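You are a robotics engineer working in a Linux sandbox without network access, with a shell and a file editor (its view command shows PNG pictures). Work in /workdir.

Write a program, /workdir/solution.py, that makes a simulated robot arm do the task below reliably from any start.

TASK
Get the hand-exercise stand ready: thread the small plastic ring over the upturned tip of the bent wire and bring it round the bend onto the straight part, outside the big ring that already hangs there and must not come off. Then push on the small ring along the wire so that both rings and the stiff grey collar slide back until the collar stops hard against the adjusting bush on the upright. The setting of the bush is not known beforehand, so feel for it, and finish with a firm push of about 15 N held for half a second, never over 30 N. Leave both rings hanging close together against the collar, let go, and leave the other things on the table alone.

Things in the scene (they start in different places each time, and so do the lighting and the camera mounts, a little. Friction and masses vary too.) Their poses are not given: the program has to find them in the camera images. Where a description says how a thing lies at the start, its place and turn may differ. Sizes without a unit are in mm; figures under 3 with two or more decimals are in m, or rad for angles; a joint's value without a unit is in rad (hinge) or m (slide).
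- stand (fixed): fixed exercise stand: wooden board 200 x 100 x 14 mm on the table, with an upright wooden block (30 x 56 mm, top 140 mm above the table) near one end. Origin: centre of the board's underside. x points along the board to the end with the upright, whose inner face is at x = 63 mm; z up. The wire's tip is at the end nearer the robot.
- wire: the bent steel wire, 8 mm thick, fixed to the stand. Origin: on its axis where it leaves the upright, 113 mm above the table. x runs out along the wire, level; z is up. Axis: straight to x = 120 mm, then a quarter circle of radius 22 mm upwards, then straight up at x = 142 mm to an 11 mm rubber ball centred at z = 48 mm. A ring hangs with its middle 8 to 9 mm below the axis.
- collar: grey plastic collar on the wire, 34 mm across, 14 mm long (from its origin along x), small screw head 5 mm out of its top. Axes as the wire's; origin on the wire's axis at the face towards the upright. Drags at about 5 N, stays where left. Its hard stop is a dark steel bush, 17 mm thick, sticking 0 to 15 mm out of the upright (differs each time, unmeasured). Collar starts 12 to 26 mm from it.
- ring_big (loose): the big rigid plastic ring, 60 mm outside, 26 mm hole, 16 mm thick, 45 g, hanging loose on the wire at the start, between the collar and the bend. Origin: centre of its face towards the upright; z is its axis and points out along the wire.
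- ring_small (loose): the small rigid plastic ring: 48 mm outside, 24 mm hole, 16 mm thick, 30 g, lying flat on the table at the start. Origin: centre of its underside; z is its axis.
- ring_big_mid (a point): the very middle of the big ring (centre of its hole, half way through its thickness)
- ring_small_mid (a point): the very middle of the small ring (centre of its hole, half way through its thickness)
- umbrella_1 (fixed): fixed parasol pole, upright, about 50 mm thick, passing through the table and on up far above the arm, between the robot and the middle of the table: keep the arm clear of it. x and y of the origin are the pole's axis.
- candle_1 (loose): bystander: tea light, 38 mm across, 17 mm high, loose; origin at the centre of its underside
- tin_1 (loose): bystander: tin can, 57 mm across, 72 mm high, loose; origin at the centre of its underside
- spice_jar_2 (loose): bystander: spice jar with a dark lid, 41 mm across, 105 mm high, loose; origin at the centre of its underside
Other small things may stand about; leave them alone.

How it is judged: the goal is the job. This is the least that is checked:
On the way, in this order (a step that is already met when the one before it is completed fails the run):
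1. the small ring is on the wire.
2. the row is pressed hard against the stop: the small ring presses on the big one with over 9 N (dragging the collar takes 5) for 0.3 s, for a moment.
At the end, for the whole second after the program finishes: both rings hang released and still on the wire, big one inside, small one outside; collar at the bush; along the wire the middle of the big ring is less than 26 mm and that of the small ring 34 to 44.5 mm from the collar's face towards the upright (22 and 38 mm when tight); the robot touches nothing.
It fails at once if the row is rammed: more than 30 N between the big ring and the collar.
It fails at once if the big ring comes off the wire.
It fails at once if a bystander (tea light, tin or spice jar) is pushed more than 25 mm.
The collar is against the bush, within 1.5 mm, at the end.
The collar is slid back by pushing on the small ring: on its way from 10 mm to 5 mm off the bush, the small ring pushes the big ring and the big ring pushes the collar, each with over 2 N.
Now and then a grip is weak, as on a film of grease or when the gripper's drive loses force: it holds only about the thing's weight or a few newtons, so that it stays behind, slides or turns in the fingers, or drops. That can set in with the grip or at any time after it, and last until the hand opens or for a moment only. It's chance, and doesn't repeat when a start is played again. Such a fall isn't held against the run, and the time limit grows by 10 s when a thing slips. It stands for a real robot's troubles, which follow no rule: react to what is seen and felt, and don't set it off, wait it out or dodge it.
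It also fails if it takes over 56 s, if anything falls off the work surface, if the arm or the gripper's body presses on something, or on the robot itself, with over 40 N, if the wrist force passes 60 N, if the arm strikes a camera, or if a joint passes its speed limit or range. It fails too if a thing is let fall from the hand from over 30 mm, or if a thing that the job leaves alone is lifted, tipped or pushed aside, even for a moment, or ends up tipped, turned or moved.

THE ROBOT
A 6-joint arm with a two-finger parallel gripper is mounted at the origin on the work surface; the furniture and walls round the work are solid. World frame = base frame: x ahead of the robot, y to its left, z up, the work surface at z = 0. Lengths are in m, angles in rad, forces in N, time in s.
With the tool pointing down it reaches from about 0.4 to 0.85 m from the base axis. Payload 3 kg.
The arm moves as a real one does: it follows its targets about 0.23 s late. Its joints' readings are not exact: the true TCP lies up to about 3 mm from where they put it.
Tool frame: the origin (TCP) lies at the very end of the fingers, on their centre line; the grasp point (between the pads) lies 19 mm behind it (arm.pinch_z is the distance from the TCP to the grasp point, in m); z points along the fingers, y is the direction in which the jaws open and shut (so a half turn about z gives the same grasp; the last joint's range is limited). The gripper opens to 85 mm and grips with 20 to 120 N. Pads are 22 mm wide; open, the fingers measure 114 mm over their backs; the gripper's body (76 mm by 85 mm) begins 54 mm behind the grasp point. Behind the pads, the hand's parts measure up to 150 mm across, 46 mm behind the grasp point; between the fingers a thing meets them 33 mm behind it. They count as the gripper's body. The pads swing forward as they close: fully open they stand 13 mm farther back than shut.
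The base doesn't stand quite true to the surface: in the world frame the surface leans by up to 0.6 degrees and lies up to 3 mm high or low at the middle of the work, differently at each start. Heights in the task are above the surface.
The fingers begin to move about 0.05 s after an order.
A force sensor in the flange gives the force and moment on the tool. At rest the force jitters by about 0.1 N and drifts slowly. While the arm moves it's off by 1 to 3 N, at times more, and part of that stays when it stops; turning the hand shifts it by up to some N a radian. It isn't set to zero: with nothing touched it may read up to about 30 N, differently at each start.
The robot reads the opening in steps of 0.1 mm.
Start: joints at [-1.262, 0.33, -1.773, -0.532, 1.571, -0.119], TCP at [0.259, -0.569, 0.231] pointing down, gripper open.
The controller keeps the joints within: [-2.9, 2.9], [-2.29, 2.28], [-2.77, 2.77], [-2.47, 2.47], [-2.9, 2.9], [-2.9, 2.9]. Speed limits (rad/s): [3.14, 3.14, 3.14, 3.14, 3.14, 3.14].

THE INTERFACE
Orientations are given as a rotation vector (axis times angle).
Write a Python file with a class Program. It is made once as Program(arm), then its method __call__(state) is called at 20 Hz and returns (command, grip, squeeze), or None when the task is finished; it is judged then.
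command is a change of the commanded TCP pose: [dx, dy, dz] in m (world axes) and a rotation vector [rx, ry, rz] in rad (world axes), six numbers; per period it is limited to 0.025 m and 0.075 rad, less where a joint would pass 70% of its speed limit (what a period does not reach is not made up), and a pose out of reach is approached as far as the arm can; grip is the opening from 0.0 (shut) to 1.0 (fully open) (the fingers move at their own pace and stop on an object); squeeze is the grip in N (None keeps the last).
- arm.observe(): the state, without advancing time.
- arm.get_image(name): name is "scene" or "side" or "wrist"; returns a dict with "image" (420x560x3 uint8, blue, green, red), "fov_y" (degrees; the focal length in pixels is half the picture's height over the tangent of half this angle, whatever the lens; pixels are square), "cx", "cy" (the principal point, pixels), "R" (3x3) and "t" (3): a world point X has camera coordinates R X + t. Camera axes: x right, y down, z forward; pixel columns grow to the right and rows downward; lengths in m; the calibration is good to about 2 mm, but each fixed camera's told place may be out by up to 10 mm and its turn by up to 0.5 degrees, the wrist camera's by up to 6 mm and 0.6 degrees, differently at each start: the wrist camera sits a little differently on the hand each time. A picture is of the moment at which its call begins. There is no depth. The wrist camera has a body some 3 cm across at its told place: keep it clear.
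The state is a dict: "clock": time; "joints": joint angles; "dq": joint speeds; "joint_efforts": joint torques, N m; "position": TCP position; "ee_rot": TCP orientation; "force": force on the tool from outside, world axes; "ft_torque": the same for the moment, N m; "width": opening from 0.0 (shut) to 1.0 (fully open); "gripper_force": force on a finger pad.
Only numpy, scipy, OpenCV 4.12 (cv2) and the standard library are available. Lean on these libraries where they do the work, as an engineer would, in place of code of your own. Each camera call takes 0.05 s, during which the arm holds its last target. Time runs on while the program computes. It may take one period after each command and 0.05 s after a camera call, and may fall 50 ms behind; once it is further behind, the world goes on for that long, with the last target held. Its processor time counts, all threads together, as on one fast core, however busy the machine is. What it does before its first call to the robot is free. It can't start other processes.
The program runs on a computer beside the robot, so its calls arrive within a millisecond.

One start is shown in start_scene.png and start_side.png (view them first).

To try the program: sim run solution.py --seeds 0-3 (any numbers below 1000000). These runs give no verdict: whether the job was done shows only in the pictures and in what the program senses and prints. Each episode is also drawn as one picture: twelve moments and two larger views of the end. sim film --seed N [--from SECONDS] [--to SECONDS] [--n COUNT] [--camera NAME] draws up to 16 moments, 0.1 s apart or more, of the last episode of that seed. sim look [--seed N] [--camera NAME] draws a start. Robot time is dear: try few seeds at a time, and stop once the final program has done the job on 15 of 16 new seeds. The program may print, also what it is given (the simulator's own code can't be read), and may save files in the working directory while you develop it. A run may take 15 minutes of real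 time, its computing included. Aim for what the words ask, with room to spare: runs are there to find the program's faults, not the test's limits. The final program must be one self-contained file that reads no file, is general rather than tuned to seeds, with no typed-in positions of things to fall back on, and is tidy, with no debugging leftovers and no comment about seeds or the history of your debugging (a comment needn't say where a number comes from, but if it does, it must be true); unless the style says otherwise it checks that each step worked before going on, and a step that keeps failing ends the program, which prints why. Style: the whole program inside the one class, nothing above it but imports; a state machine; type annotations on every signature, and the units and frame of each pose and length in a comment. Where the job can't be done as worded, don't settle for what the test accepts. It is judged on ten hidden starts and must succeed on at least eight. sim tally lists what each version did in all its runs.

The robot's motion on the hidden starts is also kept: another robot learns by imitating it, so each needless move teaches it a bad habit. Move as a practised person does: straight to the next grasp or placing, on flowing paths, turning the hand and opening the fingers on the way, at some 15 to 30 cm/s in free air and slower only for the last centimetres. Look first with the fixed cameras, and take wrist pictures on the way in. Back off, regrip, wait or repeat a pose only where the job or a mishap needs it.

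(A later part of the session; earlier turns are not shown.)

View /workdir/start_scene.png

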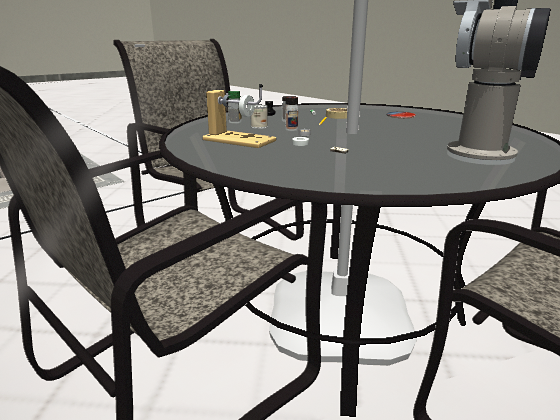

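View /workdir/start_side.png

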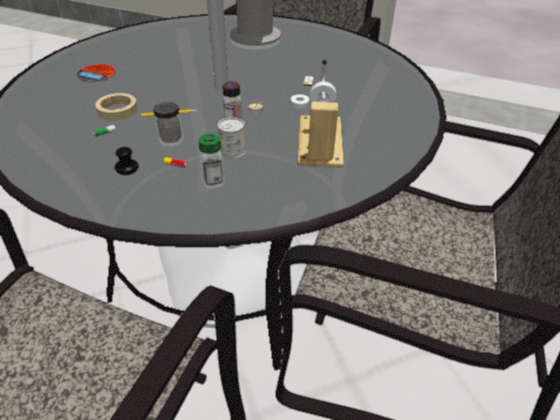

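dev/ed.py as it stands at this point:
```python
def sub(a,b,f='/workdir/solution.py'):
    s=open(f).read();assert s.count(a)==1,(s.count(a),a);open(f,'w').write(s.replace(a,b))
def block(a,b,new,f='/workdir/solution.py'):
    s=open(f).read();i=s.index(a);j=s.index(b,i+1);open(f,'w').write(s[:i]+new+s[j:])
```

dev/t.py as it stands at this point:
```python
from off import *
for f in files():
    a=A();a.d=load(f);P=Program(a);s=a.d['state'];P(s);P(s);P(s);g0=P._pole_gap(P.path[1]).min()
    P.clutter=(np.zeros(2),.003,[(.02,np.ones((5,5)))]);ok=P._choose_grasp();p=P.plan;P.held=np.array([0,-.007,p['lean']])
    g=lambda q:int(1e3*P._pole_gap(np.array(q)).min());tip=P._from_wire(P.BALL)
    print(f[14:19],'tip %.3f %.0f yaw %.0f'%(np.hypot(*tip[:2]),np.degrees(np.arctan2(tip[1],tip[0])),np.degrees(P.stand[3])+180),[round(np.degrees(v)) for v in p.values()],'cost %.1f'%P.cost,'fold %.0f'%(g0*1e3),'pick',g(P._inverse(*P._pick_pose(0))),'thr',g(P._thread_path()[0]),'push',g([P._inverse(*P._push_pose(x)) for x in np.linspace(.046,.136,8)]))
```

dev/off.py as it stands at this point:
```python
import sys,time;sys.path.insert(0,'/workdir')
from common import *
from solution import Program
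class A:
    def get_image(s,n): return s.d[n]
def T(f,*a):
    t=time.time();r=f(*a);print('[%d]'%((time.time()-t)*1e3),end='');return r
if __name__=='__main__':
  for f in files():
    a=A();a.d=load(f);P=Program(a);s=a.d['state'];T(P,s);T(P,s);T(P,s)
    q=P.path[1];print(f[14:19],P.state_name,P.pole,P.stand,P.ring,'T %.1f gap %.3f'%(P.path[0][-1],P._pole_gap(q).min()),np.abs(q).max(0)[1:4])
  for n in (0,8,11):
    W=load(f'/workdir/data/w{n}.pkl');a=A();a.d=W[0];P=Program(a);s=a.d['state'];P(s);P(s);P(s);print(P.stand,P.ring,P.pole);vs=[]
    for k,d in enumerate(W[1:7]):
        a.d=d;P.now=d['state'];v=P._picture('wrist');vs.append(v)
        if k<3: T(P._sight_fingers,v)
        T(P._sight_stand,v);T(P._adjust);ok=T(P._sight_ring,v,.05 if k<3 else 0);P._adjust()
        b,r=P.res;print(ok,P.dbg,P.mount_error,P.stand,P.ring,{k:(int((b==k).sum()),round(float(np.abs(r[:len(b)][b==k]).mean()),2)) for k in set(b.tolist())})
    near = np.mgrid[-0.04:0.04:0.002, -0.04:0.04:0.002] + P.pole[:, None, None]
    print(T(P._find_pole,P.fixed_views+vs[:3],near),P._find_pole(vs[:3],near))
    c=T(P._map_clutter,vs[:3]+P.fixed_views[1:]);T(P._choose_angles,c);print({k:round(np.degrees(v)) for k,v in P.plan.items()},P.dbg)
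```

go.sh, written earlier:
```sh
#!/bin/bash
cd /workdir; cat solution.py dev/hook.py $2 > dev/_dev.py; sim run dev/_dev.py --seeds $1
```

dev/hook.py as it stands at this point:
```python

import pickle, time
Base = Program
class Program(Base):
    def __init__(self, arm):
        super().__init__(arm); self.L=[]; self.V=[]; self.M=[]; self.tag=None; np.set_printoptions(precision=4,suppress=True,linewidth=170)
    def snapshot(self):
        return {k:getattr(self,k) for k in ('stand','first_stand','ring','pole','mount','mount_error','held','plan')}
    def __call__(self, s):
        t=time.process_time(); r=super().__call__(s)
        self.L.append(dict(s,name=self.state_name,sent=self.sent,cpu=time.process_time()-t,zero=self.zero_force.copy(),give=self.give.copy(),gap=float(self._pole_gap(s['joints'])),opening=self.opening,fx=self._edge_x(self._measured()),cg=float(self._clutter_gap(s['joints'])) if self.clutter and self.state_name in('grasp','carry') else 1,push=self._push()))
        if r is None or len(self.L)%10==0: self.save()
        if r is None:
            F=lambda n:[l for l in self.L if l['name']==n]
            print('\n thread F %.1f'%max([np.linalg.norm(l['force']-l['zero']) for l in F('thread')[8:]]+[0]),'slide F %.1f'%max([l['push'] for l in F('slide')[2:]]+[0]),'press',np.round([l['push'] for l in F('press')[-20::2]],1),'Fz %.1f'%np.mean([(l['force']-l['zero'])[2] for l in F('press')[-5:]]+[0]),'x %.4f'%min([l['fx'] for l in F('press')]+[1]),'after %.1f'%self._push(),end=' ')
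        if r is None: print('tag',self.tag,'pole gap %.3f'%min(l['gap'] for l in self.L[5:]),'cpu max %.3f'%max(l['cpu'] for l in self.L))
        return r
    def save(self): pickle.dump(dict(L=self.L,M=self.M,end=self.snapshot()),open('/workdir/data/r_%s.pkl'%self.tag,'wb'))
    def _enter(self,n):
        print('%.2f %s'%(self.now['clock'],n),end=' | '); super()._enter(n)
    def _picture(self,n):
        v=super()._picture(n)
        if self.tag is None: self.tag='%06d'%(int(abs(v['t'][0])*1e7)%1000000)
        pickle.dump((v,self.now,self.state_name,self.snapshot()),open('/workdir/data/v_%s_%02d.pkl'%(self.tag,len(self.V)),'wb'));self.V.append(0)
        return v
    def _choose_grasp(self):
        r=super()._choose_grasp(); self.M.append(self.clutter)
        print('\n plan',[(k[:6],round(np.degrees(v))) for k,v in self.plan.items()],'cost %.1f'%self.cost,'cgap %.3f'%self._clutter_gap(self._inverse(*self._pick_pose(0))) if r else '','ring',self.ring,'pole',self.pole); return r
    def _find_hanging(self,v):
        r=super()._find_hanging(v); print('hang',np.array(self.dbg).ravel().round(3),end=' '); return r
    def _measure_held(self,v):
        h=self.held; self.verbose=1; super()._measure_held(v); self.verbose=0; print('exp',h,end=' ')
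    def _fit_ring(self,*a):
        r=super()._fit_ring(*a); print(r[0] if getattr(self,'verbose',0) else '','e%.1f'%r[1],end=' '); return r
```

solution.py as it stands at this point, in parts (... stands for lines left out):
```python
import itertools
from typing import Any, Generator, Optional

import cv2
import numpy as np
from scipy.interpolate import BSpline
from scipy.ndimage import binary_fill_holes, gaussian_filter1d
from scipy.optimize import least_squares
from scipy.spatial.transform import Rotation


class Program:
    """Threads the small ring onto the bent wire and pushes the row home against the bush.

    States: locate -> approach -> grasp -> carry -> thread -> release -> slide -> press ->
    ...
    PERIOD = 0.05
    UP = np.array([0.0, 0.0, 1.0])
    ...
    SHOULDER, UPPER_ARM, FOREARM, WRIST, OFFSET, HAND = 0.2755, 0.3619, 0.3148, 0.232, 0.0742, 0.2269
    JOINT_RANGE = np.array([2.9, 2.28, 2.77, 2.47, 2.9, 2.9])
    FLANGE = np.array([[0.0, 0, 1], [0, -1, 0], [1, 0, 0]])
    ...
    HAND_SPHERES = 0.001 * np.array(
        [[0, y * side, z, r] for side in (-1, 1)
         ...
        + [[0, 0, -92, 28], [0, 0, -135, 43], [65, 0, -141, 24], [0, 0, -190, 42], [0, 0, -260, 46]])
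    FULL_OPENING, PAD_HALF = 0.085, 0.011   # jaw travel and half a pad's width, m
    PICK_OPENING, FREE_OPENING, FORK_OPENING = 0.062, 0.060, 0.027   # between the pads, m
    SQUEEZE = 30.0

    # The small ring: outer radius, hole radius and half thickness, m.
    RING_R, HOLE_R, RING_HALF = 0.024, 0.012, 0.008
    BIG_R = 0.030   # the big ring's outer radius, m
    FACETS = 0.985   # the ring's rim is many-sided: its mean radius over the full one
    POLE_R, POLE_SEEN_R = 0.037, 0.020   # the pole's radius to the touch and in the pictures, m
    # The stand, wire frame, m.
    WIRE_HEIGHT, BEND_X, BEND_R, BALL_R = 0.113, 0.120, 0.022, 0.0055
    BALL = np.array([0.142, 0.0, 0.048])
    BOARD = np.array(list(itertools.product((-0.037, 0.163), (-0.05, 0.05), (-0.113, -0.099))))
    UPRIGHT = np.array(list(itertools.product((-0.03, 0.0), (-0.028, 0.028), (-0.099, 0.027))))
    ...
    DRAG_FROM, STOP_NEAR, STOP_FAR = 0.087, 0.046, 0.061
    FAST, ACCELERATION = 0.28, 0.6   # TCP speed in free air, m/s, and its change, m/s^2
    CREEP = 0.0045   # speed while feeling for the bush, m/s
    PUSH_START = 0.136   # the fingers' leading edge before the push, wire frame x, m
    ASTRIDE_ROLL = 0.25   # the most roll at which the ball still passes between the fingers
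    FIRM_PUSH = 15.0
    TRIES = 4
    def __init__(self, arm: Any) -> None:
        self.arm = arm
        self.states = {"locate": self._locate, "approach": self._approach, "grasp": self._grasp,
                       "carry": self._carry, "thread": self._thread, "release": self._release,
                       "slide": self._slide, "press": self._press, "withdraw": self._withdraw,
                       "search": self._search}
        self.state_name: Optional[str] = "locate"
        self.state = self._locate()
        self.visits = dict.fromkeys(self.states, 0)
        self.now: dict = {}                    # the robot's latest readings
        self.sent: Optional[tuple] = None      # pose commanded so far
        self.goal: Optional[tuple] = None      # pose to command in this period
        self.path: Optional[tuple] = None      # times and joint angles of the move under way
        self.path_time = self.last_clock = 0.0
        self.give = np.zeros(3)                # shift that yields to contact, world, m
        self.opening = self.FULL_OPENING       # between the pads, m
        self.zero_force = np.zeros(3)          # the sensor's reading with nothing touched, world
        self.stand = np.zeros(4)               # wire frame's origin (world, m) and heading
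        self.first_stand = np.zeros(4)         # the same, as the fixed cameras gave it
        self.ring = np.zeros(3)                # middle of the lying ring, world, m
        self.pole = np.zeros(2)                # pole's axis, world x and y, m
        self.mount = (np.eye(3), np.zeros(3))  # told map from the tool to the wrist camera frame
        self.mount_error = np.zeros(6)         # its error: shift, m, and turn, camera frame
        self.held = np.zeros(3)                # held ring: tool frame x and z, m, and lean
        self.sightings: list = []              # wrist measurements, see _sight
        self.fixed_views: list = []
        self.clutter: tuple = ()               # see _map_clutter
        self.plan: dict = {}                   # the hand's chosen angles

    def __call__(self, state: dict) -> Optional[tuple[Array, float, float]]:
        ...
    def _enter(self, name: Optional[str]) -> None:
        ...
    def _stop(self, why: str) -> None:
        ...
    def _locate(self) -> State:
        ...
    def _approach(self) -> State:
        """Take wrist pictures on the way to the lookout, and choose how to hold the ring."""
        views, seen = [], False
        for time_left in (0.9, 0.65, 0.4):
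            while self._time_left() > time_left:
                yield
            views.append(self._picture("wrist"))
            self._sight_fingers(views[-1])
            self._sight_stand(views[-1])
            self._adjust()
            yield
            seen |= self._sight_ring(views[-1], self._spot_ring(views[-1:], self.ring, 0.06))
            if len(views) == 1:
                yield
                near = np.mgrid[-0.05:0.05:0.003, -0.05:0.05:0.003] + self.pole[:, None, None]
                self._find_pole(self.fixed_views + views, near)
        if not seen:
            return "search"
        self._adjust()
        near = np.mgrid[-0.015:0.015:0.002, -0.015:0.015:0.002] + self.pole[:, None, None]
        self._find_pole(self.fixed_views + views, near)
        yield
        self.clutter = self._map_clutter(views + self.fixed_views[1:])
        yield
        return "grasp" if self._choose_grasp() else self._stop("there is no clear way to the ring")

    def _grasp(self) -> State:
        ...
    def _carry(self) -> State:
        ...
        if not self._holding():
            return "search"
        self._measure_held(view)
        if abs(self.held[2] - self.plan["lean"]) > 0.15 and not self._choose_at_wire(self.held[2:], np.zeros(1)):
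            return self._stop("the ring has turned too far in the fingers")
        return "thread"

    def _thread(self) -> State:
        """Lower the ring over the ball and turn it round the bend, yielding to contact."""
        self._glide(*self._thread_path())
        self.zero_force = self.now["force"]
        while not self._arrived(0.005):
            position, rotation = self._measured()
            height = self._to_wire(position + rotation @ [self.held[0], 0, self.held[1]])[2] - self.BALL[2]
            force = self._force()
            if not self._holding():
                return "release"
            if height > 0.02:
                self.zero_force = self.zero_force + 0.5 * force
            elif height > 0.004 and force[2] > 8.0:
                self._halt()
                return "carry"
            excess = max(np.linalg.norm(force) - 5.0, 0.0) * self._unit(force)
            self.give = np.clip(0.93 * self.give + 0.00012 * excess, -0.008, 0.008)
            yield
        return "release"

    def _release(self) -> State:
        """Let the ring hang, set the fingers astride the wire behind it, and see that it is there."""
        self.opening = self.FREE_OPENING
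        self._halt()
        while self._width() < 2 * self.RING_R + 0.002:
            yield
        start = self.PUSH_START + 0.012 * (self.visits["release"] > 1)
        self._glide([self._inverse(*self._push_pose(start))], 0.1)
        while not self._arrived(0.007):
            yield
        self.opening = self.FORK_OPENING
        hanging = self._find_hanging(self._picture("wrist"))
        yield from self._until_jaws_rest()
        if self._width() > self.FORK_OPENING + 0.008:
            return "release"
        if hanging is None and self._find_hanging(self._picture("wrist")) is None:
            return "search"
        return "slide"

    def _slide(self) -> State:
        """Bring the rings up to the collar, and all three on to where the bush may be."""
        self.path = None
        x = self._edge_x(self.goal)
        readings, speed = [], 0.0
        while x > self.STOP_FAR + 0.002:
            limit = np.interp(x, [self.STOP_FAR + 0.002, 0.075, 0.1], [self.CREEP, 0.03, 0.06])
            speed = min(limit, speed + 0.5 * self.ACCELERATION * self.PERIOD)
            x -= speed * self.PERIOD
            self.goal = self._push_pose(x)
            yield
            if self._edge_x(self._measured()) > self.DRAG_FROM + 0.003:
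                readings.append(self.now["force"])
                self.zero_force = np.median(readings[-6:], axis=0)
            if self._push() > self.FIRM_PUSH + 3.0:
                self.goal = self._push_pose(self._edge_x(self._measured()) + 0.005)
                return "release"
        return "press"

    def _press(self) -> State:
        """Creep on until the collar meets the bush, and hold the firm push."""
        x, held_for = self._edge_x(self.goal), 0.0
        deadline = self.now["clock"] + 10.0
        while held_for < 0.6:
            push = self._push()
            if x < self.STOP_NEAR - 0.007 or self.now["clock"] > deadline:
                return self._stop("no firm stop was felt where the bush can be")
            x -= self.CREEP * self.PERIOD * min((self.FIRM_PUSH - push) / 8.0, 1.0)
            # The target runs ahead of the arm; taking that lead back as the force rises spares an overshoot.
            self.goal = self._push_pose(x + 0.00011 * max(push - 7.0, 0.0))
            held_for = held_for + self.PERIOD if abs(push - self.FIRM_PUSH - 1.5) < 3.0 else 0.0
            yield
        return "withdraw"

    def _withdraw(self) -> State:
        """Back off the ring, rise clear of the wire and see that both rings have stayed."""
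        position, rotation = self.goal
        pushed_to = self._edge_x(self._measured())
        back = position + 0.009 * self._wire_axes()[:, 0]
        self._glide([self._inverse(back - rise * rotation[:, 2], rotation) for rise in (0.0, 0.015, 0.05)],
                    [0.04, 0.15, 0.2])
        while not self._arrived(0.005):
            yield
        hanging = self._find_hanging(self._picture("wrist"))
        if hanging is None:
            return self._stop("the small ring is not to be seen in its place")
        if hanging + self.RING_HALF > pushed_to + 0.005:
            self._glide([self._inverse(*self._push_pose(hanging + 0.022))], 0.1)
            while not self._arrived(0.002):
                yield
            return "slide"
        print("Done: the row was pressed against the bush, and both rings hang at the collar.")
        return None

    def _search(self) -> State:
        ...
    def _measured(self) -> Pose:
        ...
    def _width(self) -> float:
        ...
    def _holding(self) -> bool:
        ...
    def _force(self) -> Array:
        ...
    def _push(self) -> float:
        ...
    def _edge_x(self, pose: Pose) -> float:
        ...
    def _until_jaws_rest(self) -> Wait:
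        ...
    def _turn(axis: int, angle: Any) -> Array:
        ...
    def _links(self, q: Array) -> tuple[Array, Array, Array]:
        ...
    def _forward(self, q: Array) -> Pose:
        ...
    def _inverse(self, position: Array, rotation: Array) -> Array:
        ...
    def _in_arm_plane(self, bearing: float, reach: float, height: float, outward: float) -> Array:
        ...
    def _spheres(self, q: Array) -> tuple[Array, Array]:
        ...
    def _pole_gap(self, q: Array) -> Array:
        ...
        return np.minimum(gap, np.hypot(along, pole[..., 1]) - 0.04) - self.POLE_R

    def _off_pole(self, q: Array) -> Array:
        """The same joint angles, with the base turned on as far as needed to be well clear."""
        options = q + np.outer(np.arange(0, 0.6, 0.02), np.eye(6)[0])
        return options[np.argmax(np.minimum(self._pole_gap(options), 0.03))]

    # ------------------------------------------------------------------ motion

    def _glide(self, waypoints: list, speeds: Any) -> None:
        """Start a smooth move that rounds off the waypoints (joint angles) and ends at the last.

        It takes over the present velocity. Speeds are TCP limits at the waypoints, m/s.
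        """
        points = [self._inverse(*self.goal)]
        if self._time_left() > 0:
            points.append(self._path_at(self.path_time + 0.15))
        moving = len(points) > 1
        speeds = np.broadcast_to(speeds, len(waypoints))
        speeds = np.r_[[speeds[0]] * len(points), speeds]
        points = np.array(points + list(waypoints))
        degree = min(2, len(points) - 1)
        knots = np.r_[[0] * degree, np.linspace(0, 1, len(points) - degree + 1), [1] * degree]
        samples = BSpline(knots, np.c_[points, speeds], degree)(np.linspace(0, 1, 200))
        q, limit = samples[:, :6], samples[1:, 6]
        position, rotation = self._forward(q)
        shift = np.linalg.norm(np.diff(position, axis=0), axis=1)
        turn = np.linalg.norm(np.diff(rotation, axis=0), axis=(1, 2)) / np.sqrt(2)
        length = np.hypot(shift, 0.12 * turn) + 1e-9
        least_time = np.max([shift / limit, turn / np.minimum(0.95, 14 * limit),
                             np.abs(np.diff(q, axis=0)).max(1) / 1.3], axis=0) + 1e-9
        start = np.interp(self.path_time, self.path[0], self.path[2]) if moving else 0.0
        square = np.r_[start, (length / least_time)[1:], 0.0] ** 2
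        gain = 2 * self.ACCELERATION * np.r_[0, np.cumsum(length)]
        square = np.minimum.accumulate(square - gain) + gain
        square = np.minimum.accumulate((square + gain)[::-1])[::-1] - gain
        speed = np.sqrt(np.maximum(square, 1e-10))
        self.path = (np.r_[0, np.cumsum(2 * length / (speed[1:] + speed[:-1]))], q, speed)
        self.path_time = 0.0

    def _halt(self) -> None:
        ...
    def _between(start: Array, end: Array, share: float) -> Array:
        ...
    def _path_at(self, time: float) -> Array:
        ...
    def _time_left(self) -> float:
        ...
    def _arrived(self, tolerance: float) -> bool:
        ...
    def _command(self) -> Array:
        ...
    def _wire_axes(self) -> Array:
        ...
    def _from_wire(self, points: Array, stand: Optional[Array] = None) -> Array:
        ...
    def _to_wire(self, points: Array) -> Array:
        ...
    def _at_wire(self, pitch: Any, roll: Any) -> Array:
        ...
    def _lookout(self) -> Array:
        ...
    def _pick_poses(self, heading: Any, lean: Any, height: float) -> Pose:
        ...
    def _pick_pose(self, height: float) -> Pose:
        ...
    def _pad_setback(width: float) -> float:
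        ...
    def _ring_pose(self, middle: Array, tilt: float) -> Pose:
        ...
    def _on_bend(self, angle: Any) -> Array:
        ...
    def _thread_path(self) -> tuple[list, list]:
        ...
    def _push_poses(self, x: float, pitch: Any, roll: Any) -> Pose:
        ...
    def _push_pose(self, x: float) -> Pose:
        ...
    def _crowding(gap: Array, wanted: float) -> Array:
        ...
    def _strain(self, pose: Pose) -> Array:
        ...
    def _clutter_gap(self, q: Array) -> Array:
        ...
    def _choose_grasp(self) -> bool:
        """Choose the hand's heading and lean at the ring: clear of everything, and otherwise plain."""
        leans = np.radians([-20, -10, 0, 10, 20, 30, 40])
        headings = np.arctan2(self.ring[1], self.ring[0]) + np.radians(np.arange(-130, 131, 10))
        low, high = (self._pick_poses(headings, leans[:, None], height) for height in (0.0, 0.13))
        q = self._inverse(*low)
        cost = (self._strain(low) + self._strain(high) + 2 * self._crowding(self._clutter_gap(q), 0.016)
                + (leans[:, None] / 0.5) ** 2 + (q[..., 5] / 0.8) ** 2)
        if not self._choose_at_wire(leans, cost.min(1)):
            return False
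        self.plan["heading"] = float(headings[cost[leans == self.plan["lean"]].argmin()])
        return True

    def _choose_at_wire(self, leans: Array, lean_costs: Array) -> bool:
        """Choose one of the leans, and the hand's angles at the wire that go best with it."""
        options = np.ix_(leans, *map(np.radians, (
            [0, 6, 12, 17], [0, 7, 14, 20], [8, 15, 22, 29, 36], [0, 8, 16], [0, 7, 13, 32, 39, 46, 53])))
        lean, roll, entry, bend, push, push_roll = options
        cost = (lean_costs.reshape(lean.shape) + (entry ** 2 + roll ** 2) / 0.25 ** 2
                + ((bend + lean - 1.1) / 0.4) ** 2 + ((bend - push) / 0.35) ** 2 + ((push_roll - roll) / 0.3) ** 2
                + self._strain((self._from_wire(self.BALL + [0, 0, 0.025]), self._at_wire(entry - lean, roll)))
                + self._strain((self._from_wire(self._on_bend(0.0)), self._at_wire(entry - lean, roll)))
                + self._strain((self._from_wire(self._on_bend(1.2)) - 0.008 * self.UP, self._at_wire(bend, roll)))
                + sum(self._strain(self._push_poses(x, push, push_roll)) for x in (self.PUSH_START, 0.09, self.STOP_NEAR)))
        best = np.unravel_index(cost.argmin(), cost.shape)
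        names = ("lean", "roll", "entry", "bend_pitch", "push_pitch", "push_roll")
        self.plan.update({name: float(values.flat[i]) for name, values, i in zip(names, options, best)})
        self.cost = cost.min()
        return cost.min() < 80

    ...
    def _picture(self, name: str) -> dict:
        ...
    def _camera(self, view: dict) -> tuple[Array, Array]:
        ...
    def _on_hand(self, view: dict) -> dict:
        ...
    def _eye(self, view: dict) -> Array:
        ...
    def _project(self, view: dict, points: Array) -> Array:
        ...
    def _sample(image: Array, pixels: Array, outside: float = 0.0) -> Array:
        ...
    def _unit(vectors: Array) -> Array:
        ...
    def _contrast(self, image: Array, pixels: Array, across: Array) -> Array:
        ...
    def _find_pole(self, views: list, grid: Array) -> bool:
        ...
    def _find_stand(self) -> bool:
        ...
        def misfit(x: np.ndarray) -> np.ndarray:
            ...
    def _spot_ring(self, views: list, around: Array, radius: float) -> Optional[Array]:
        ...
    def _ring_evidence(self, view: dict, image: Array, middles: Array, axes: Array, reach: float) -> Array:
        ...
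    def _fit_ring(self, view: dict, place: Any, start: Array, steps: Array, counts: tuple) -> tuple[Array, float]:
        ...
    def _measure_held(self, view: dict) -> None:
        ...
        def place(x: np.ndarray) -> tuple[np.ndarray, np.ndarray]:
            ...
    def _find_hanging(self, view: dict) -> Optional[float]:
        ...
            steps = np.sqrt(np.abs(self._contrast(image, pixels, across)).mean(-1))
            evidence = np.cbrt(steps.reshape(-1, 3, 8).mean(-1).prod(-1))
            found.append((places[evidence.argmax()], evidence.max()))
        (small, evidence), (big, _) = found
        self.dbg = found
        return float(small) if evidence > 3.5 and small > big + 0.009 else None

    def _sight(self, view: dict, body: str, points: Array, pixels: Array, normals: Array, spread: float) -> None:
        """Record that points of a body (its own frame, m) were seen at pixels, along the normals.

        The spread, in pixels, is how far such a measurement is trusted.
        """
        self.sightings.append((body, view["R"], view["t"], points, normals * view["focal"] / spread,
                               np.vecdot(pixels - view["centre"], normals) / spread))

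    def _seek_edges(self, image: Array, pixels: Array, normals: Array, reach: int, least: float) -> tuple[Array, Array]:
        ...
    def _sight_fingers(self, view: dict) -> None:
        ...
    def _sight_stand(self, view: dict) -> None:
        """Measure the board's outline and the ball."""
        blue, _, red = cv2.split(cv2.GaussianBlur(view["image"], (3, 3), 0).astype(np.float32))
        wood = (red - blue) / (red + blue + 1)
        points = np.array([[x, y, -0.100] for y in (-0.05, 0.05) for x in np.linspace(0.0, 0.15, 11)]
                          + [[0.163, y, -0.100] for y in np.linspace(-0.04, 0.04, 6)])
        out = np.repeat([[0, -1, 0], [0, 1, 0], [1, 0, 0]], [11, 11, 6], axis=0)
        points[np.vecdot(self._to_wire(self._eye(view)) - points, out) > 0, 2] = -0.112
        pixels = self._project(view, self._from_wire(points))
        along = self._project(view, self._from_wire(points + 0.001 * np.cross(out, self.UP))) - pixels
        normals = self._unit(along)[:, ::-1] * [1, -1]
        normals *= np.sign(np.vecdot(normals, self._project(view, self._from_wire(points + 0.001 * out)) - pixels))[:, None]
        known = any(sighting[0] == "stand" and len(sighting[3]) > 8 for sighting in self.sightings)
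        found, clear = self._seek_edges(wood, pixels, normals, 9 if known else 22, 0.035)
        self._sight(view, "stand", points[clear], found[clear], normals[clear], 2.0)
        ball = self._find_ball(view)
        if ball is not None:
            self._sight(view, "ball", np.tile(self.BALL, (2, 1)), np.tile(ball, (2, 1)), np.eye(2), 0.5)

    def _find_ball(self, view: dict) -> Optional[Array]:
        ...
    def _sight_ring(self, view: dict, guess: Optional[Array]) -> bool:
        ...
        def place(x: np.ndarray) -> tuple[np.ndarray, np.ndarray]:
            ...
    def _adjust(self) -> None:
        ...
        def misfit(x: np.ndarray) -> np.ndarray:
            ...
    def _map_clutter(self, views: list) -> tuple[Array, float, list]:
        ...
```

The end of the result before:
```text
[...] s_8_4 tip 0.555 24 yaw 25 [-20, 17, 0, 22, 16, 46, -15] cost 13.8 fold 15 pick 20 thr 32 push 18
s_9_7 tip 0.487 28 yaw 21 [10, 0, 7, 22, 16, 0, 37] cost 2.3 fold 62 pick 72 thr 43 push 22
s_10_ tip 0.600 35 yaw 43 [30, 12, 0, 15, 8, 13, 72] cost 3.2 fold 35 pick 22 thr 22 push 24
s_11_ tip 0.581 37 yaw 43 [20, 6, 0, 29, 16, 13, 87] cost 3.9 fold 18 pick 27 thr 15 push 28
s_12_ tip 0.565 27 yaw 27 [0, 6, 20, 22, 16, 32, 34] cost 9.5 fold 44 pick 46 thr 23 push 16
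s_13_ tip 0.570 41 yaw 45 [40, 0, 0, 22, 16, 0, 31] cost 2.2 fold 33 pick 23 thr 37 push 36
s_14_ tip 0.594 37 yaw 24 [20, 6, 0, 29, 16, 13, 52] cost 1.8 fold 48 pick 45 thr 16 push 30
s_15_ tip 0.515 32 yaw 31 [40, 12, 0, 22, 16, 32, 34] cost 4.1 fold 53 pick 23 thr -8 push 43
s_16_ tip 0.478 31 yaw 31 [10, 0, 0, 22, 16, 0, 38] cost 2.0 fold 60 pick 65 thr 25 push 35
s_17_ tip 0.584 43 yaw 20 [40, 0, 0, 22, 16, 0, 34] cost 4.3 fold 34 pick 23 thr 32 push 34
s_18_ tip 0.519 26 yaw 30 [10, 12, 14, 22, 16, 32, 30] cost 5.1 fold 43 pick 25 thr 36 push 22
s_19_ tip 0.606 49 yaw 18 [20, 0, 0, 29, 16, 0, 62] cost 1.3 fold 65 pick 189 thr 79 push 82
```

```bash
cd /workdir/dev; python3 log.py 541974
```

View /workdir/pics/a.png

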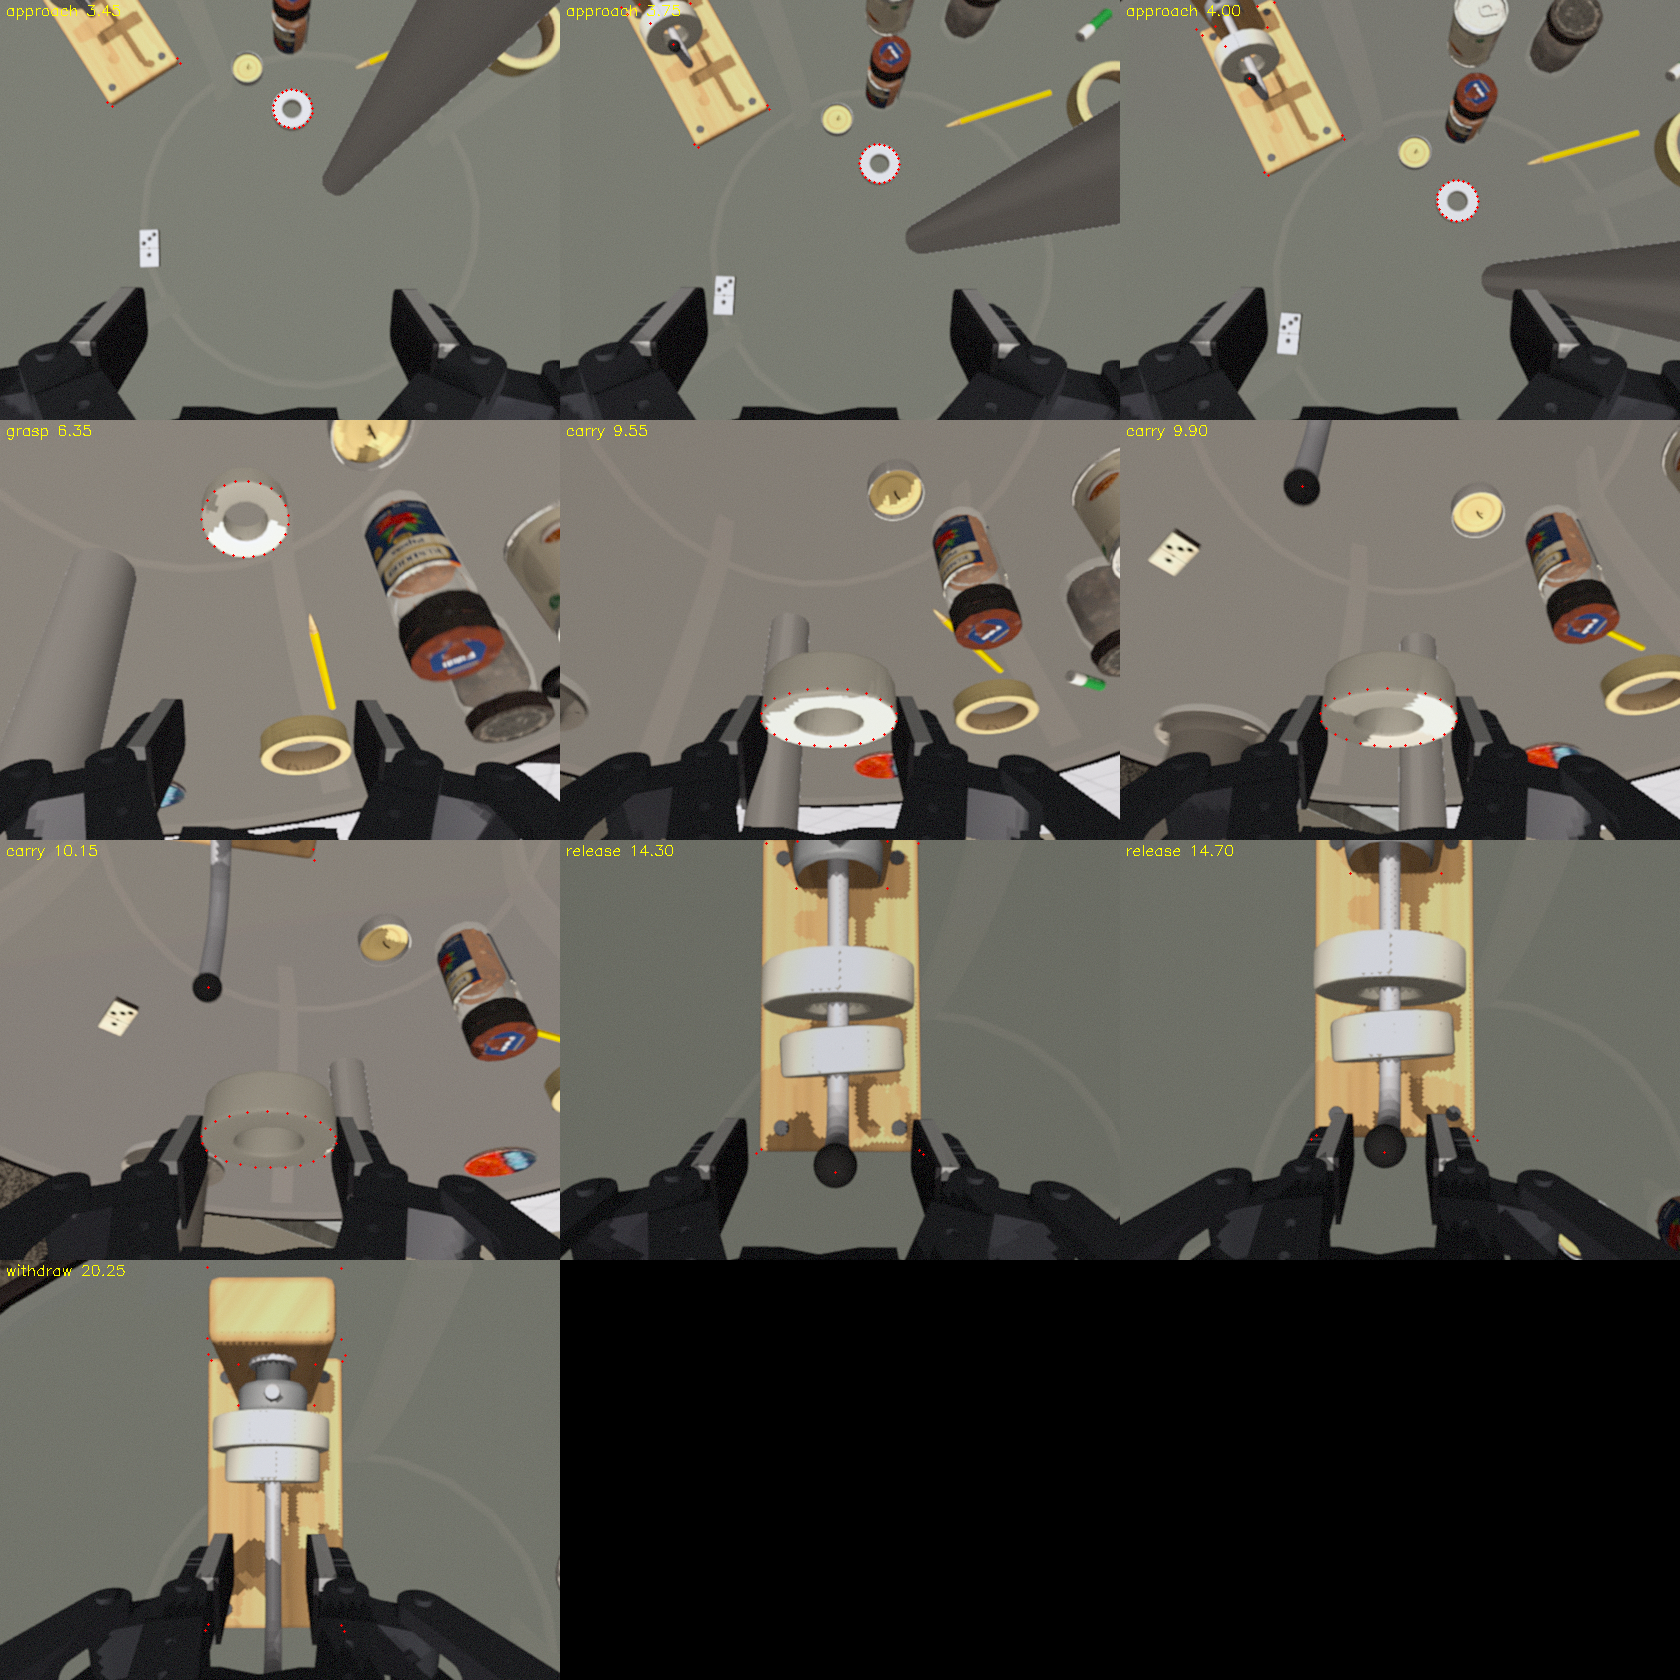

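```bash
cd /workdir/dev; python3 - <<'E'
from ed import *
block("    def _thread(self)","    def _press(",'''    def _thread(self) -> State:
        """Lower the ring over the ball and turn it round the bend, yielding to contact."""
        self._glide(*self._thread_path())
        self.zero_force = self.now["force"]
        while self._holding() and not self._arrived(0.005):
            position, rotation = self._measured()
            height = self._to_wire(position + rotation @ [self.held[0], 0, self.held[1]])[2] - self.BALL[2]
            self.threaded = height < -0.02
            force = self._force()
            if height > 0.02:
                self.zero_force = self.zero_force + 0.5 * force
            elif height > 0.004 and force[2] > 8.0:
                self._halt()
                return "carry"
            excess = max(np.linalg.norm(force) - 5.0, 0.0) * self._unit(force)
            self.give = np.clip(0.93 * self.give + 0.00012 * excess, -0.008, 0.008)
            yield
        return "release"

    def _release(self) -> State:
        """Let the ring hang and set the fingers behind it; look for it if it slipped out early."""
        self.opening = self.FREE_OPENING
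        self._halt()
        while self._width() < 2 * self.RING_R + 0.002:
            yield
        beside = self.plan["push_roll"] > self.ASTRIDE_ROLL
        if beside:
            # Back off the tip first, so that it is out from between the fingers before they shut.
            position, rotation = self._push_poses(0.158, self.plan["push_pitch"], min(self.plan["roll"], 0.2))
            self._glide([self._inverse(position + 0.014 * self.UP, rotation), self._inverse(*self._push_pose(0.154))], 0.12)
        else:
            self._glide([self._inverse(*self._push_pose(self.PUSH_START + 0.01 * self.visits["release"] - 0.01))], 0.1)
        while not self._arrived(0.007):
            yield
        if not self.threaded and self._find_hanging(self._picture("wrist"), 0.07, 0.128) is None:
            return "search"
        self.opening = 0.0 if beside else self.FORK_OPENING
        yield from self._until_jaws_rest()
        return "slide" if self._width() < self.opening + 0.008 else "release"

    def _slide(self) -> State:
        """Bring the rings up to the collar, and all three on to where the bush may be."""
        self._halt()
        x = self._edge_x(self.goal)
        readings, speed = [], 0.0
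        while x > self.STOP_FAR + 0.002:
            limit = np.interp(x, [self.STOP_FAR + 0.002, 0.075, 0.1], [self.CREEP, 0.03, 0.06])
            speed = min(limit, speed + 0.5 * self.ACCELERATION * self.PERIOD)
            x -= speed * self.PERIOD
            self.goal = self._push_pose(x)
            yield
            reached = self._edge_x(self._measured())
            if reached > self.DRAG_FROM + 0.003:
                readings.append(self.now["force"])
                self.zero_force = np.median(readings[-8:], axis=0)
            if self._push() > self.FIRM_PUSH:
                yield from self._step_back(reached + 0.012)
                return "slide"
        return "press"

    def _step_back(self, x: float) -> Wait:
        """Go to where a push can start again, with the leading edge at x (wire frame, m)."""
        self.goal = self._push_pose(x) if self.path is None else self.goal
        self._glide([self._inverse(*self._push_pose(x))], 0.1)
        while not self._arrived(0.002):
            yield

''')
block("        hanging = self._find_hanging(self._picture(\"wrist\"))\n        if hanging is None:","        print(\"Done",'''        hanging = self._find_hanging(self._picture("wrist"), pushed_to - 0.014, pushed_to + 0.02)
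        if hanging is None:
            return self._stop("the small ring is not to be seen in its place")
        if hanging + self.RING_HALF > pushed_to + 0.005:
            yield from self._step_back(hanging + 0.022)
            return "slide"
''')
sub('''        self.goal = self._push_pose(x) if self.path is None else self.goal
''','')
sub('''                yield from self._step_back(reached + 0.012)''','''                self.goal = self._push_pose(reached + 0.002)
                yield from self._step_back(reached + 0.012)''')
sub('''        self.stand = np.zeros(4) ''','''        self.threaded = False                  # whether the ring was held until well past the ball
        self.stand = np.zeros(4) ''')
sub('''        self._glide(*self._thread_path())
''','''        self._glide(*self._thread_path())
        self.threaded = False
''')
block("    def _find_hanging","    def _sight(",'''    def _find_hanging(self, view: dict, start: float, end: float) -> Optional[float]:
        """The small ring's middle, if it hangs on the wire between two places (wire frame x, m)."""
        # Wood is blacked out, so that shadows on the board make no edges.
        image = cv2.GaussianBlur(view["image"] * (self._wood(view) < 0.14)[..., None].astype(np.float32), (0, 0), 1.2)
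        radius, axis = self.FACETS * self.RING_R, np.array([0.0, 0.0, -0.008])   # as it hangs, m
        eye = self._to_wire(self._eye(view)) - axis
        # Three lines must show, on a ring that may hang askew: both flanks and its outer face's arc.
        flank, spread = np.arccos(radius / np.hypot(eye[1], eye[2])), np.linspace(-1, 1, 8)
        angles = np.arctan2(eye[1], eye[2]) + np.r_[np.full(8, -flank), np.full(8, flank), 0.9 * spread]
        radial = np.c_[0 * angles, np.sin(angles), np.cos(angles)]
        lines = radius * radial + np.outer(np.r_[0.007 * spread, 0.007 * spread, np.full(8, self.RING_HALF)], [1, 0, 0])
        places = np.arange(start, end, 0.001)
        points = (lines @ self._turn(2, np.linspace(-0.2, 0.2, 5)) + axis + places[:, None, None, None] * [1, 0, 0])
        points = points.reshape(-1, len(lines), 3)
        pixels = self._project(view, self._from_wire(points))
        out = np.vstack([radial[:16], np.tile([1, 0, 0], (8, 1))])
        across = 4 * self._unit(self._project(view, self._from_wire(points + 0.001 * out)) - pixels)
        solid = self._sample(image, pixels - across).min(-1) > 40
        steps = solid * np.sqrt(np.abs(self._contrast(image, pixels, across)).mean(-1))
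        evidence = np.cbrt(np.median(steps.reshape(len(places), -1, 3, 8), axis=-1).prod(-1)).max(1)
        self.dbg = (places[evidence.argmax()], evidence.max(), evidence[np.abs(places - places[evidence.argmax()]) > 0.012].max())
        return float(places[evidence.argmax()]) if evidence.max() > 3.5 else None

    @staticmethod
    def _wood(view: dict) -> Array:
        """How much redder than blue each pixel is: high on wood, in light and shadow alike."""
        blue, _, red = cv2.split(cv2.GaussianBlur(view["image"], (3, 3), 0).astype(np.float32))
        return (red - blue) / (red + blue + 1)

''')
sub('''        blue, _, red = cv2.split(cv2.GaussianBlur(view["image"], (3, 3), 0).astype(np.float32))
        wood = (red - blue) / (red + blue + 1)
''','')
sub("self._seek_edges(wood, pixels","self._seek_edges(self._wood(view), pixels")
sub("    BIG_R = 0.030   # the big ring's outer radius, m\n","")
sub('''        q, limit = samples[:, :6], samples[1:, 6]
''','''        q, limit = self._skirt_pole(samples[:, :6]), samples[1:, 6]
''')
sub('''    # ------------------------------------------------------------------ motion
''','''    def _skirt_pole(self, q: Array) -> Array:
        """Bend a path (joint angles) away from the pole, where it runs high enough to be free to."""
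        position, rotation = self._forward(q)
        gap = self._pole_gap(q)
        wanted = min(0.024, gap[0], gap[-1])
        free = np.clip((position[:, 2:] - 0.14) / 0.04, 0, 1) * tukey(len(q), 0.25)[:, None]
        for _ in range(4):
            short = np.maximum(wanted - gap, 0)[:, None] * free
            if short.max() < 0.002:
                break
            slope = np.stack([self._pole_gap(self._inverse(position + 0.002 * step, rotation)) - gap
                              for step in np.eye(2, 3)] + [0 * gap], -1)
            position = position + free * gaussian_filter1d(1.8 * short * self._unit(slope), 12, axis=0)
            q = self._inverse(position, rotation)
            gap = self._pole_gap(q)
        return q

    # ------------------------------------------------------------------ motion
''')
sub("from scipy.spatial","from scipy.signal.windows import tukey\nfrom scipy.spatial")
block("                + self._strain((self._from_wire(self.BALL + [0, 0, 0.025])","                + sum(self._strain(self._push",'''                + self._strain((self._from_wire(self.BALL + [0, 0, 0.025]), self._at_wire(entry - lean, roll)))
                + sum(self._strain((self._from_wire(self._on_bend(1.2 * share)) - 0.006 * self.UP,
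                                    self._at_wire((1 - share) * (entry - lean) + share * bend, roll)))
                      for share in (0.0, 0.35, 0.7, 1.0))
''')
sub("(leans[:, None] / 0.5) ** 2","(leans[:, None] / 0.4) ** 2")
sub("self._find_pole(self.fixed_views + views, near)\n        yield","self._find_pole(self.fixed_views[:1] + views, near)\n        yield")
h='/workdir/dev/hook.py'
sub("def _find_hanging(self,v):\n        r=super()._find_hanging(v)","def _find_hanging(self,*a):\n        r=super()._find_hanging(*a)",h)
E
python3 t.py; cat > t2.py <<'E'
from off import *
for f in sorted(glob.glob('/workdir/data/v_*')):
    v,s,name,sn=load(f)
    if name in('release','withdraw'):
        P=Program(None);P.__dict__.update(sn);T(P._find_hanging,v,.03,.128);print(f[-13:],name,np.round(P.dbg,3))
E
python3 t2.py; rm ../data/[vr]_*; ./go.sh 10,5,13,1
```

```text
s_0_3 tip 0.567 39 yaw 19 [0, 6, 0, 36, 16, 7, 21] cost 2.6 fold 27 pick 27 thr 26 push 23
s_1_6 tip 0.563 27 yaw 24 [0, 6, 14, 22, 16, 32, 32] cost 8.2 fold 40 pick 32 thr 17 push 16
s_2_1 tip 0.576 42 yaw 36 [0, 0, 0, 36, 16, 0, 15] cost 2.4 fold 15 pick 24 thr 29 push 29
s_3_3 tip 0.611 33 yaw 48 [30, 17, 0, 8, 8, 32, 38] cost 6.5 fold 62 pick 54 thr 13 push 54
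s_4_4 tip 0.604 35 yaw 33 [20, 17, 0, 29, 16, 32, 32] cost 4.4 fold 50 pick 23 thr 16 push 55
s_5_6 tip 0.596 30 yaw 27 [-10, 17, 20, 36, 16, 32, 32] cost 9.4 fold 46 pick 50 thr 16 push 38
s_6_8 tip 0.601 42 yaw 20 [10, 0, 0, 29, 16, 0, 17] cost 1.7 fold 30 pick 26 thr 35 push 37
s_7_8 tip 0.576 51 yaw 25 [10, 0, 0, 29, 16, 0, 19] cost 1.7 fold 46 pick 39 thr 80 push 82
s_8_4 tip 0.555 24 yaw 25 [-20, 17, 0, 22, 16, 46, -15] cost 14.1 fold 18 pick 20 thr 32 push 18
s_9_7 tip 0.487 28 yaw 21 [10, 0, 7, 22, 16, 0, 37] cost 2.4 fold 62 pick 72 thr 43 push 22
s_10_ tip 0.600 35 yaw 43 [10, 17, 0, 29, 16, 13, 22] cost 3.4 fold 35 pick 26 thr 25 push 20
s_11_ tip 0.581 37 yaw 43 [20, 12, 0, 29, 16, 13, 87] cost 4.6 fold 18 pick 27 thr 29 push 28
s_12_ tip 0.565 27 yaw 27 [0, 6, 20, 22, 16, 32, 34] cost 9.5 fold 44 pick 46 thr 23 push 16
s_13_ tip 0.570 41 yaw 45 [30, 0, 0, 22, 16, 0, 31] cost 2.8 fold 33 pick 22 thr 38 push 36
s_14_ tip 0.594 37 yaw 24 [20, 6, 0, 29, 16, 13, 52] cost 2.3 fold 48 pick 45 thr 16 push 30
s_15_ tip 0.515 32 yaw 31 [0, 17, 7, 29, 16, 32, 34] cost 5.5 fold 53 pick 48 thr 16 push 43
s_16_ tip 0.478 31 yaw 31 [10, 0, 0, 22, 16, 0, 38] cost 2.1 fold 60 pick 65 thr 25 push 35
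s_17_ tip 0.584 43 yaw 20 [-10, 0, 0, 36, 16, 0, -16] cost 5.2 fold 34 pick 18 thr 45 push 34
s_18_ tip 0.519 26 yaw 30 [10, 12, 14, 22, 16, 32, 30] cost 5.2 fold 43 pick 25 thr 36 push 22
s_19_ tip 0.606 49 yaw 18 [20, 0, 0, 29, 16, 0, 62] cost 1.6 fold 65 pick 189 thr 79 push 82
[11]090303_09.pkl release [ 0.101 11.018  4.74 ]
[9]090303_10.pkl withdraw [ 0.049 12.883  4.872]
[9]541974_09.pkl release [0.108 7.083 5.43 ]
[9]541974_10.pkl release [ 0.11  11.602  5.395]
[9]541974_11.pkl withdraw [ 0.051 12.308  5.931]
[8]685331_09.pkl release [0.103 9.956 5.354]
seed 10: ran (22.5 s)
  peaks (forces smoothed over 0.04 s; joint_speed as a share of its limit): {'wrist_N': 16.19, 'joint_speed': 0.41}
  printed:
    0.20 approach |  e7.1  e7.2  e7.5 
     plan [('lean', -20), ('roll', 17), ('entry', 0), ('bend_p', 22), ('push_p', 16), ('push_r', 46), ('headin', -5)] cost 13.0 cgap 0.016 ring [0.4726 0.3323 0.0054] pole [0.38  0.077]
    4.35 grasp |  e5.6 6.55 carry | [-0.0015 -0.0046 -0.2996] e5.6 [-0.0028 -0.0051 -0.6202] e5.6 exp [-0.0031 -0.0033 -0.3491] 8.25 thread | 10.15 release | 11.90 slide | 14.30 press | 20.20 withdraw | hang [0.046 8.982 2.281] Done: the row was pressed against the bush, and both rings hang at the collar.
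    21.15 None | 
     thread F 2.0 slide F 10.3 press [10.7 10.5 10.6 11.5 14.4 15.6 15.6 15.6 15.6 15.6] Fz -0.7 x 0.0519 after -1.2 tag 507371 pole gap 0.020 cpu max 0.036
seed 5: ran (22.3 s)
  peaks (forces smoothed over 0.04 s; joint_speed as a share of its limit): {'wrist_N': 18.45, 'joint_speed': 0.41}
  printed:
    0.20 approach |  e7.0  e7.0  e7.1 
     plan [('lean', -10), ('roll', 17), ('entry', 20), ('bend_p', 36), ('push_p', 16), ('push_r', 32), ('headin', 32)] cost 8.5 cgap 0.032 ring [0.3702 0.3302 0.0026] pole [0.38  0.075]
    4.25 grasp |  e6.3 6.35 carry | [ 0.0001 -0.0055 -0.1822] e6.1 [ 0.     -0.0054 -0.1891] e6.1 exp [-0.0012 -0.0043 -0.1745] 8.10 thread | 10.20 release | 11.90 slide | 14.30 press | 20.00 withdraw | hang [0.034 3.757 0.   ] Done: the row was pressed against the bush, and both rings hang at the collar.
    20.95 None | 
     thread F 1.3 slide F 3.8 press [ 7.7  7.7  7.8 11.1 16.  17.1 17.1 17.  16.7 17.1] Fz 4.7 x 0.0451 after -1.2 tag 685331 pole gap 0.014 cpu max 0.041
seed 13: ran (21.6 s)
  peaks (forces smoothed over 0.04 s; joint_speed as a share of its limit): {'wrist_N': 15.37, 'joint_speed': 0.41}
  printed:
    0.20 approach |  e7.0  e7.3  e7.6 
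     plan [('lean', 0), ('roll', 0), ('entry', 20), ('bend_p', 22), ('push_p', 8), ('push_r', 32), ('headin', 33)] cost 11.3 cgap 0.045 ring [0.378  0.3576 0.0046] pole [0.381 0.077]
    4.30 grasp |  e4.6 6.40 carry | [ 0.0009 -0.0061 -0.0106] e4.8 [ 0.0008 -0.006  -0.0154] e4.8 exp [ 0.     -0.0058  0.    ] 8.30 thread | 10.35 release | 12.00 slide | 14.40 press | 19.35 withdraw | hang [ 0.039 10.416  1.742] Done: the row was pressed against the bush, and both rings hang at the collar.
    20.25 None | 
     thread F 1.2 slide F 7.3 press [ 5.4  5.7  6.1  9.7 13.6 15.1 15.1 15.  15.  15.3] Fz 1.2 x 0.0452 after -0.3 tag 271851 pole gap 0.003 cpu max 0.038
seed 1: ran (22.15 s)
  peaks (forces smoothed over 0.04 s; joint_speed as a share of its limit): {'wrist_N': 22.62, 'joint_speed': 0.41}
  printed:
    0.20 approach |  e7.1  e7.4  e7.6 
     plan [('lean', 30), ('roll', 17), ('entry', 0), ('bend_p', 8), ('push_p', 8), ('push_r', 32), ('headin', 37)] cost 5.8 cgap 0.044 ring [0.2956 0.3115 0.0041] pole [0.383 0.077]
    4.25 grasp |  e4.5 6.75 carry | [ 0.0061 -0.0033  0.5102] e4.9 [ 0.0064 -0.0038  0.5175] e4.9 exp [ 0.0052 -0.0031  0.5236] 8.90 thread | 11.55 release | 13.05 slide | 15.45 press | 19.90 withdraw | hang [0.041 9.832 1.   ] Done: the row was pressed against the bush, and both rings hang at the collar.
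    20.80 None | 
     thread F 7.4 slide F 5.1 press [ 5.3  5.3  6.3 10.4 14.2 15.3 15.4 15.4 15.5 15.5] Fz 0.5 x 0.0477 after -0.4 tag 671205 pole gap 0.010 cpu max 0.034
seed 1 drawn, picture: /workdir/pics/film_37_1.png
seed 5 drawn, picture: /workdir/pics/film_37_5.png
seed 10 drawn, picture: /workdir/pics/film_37_10.png
seed 13 drawn, picture: /workdir/pics/film_37_13.png
4 run
```

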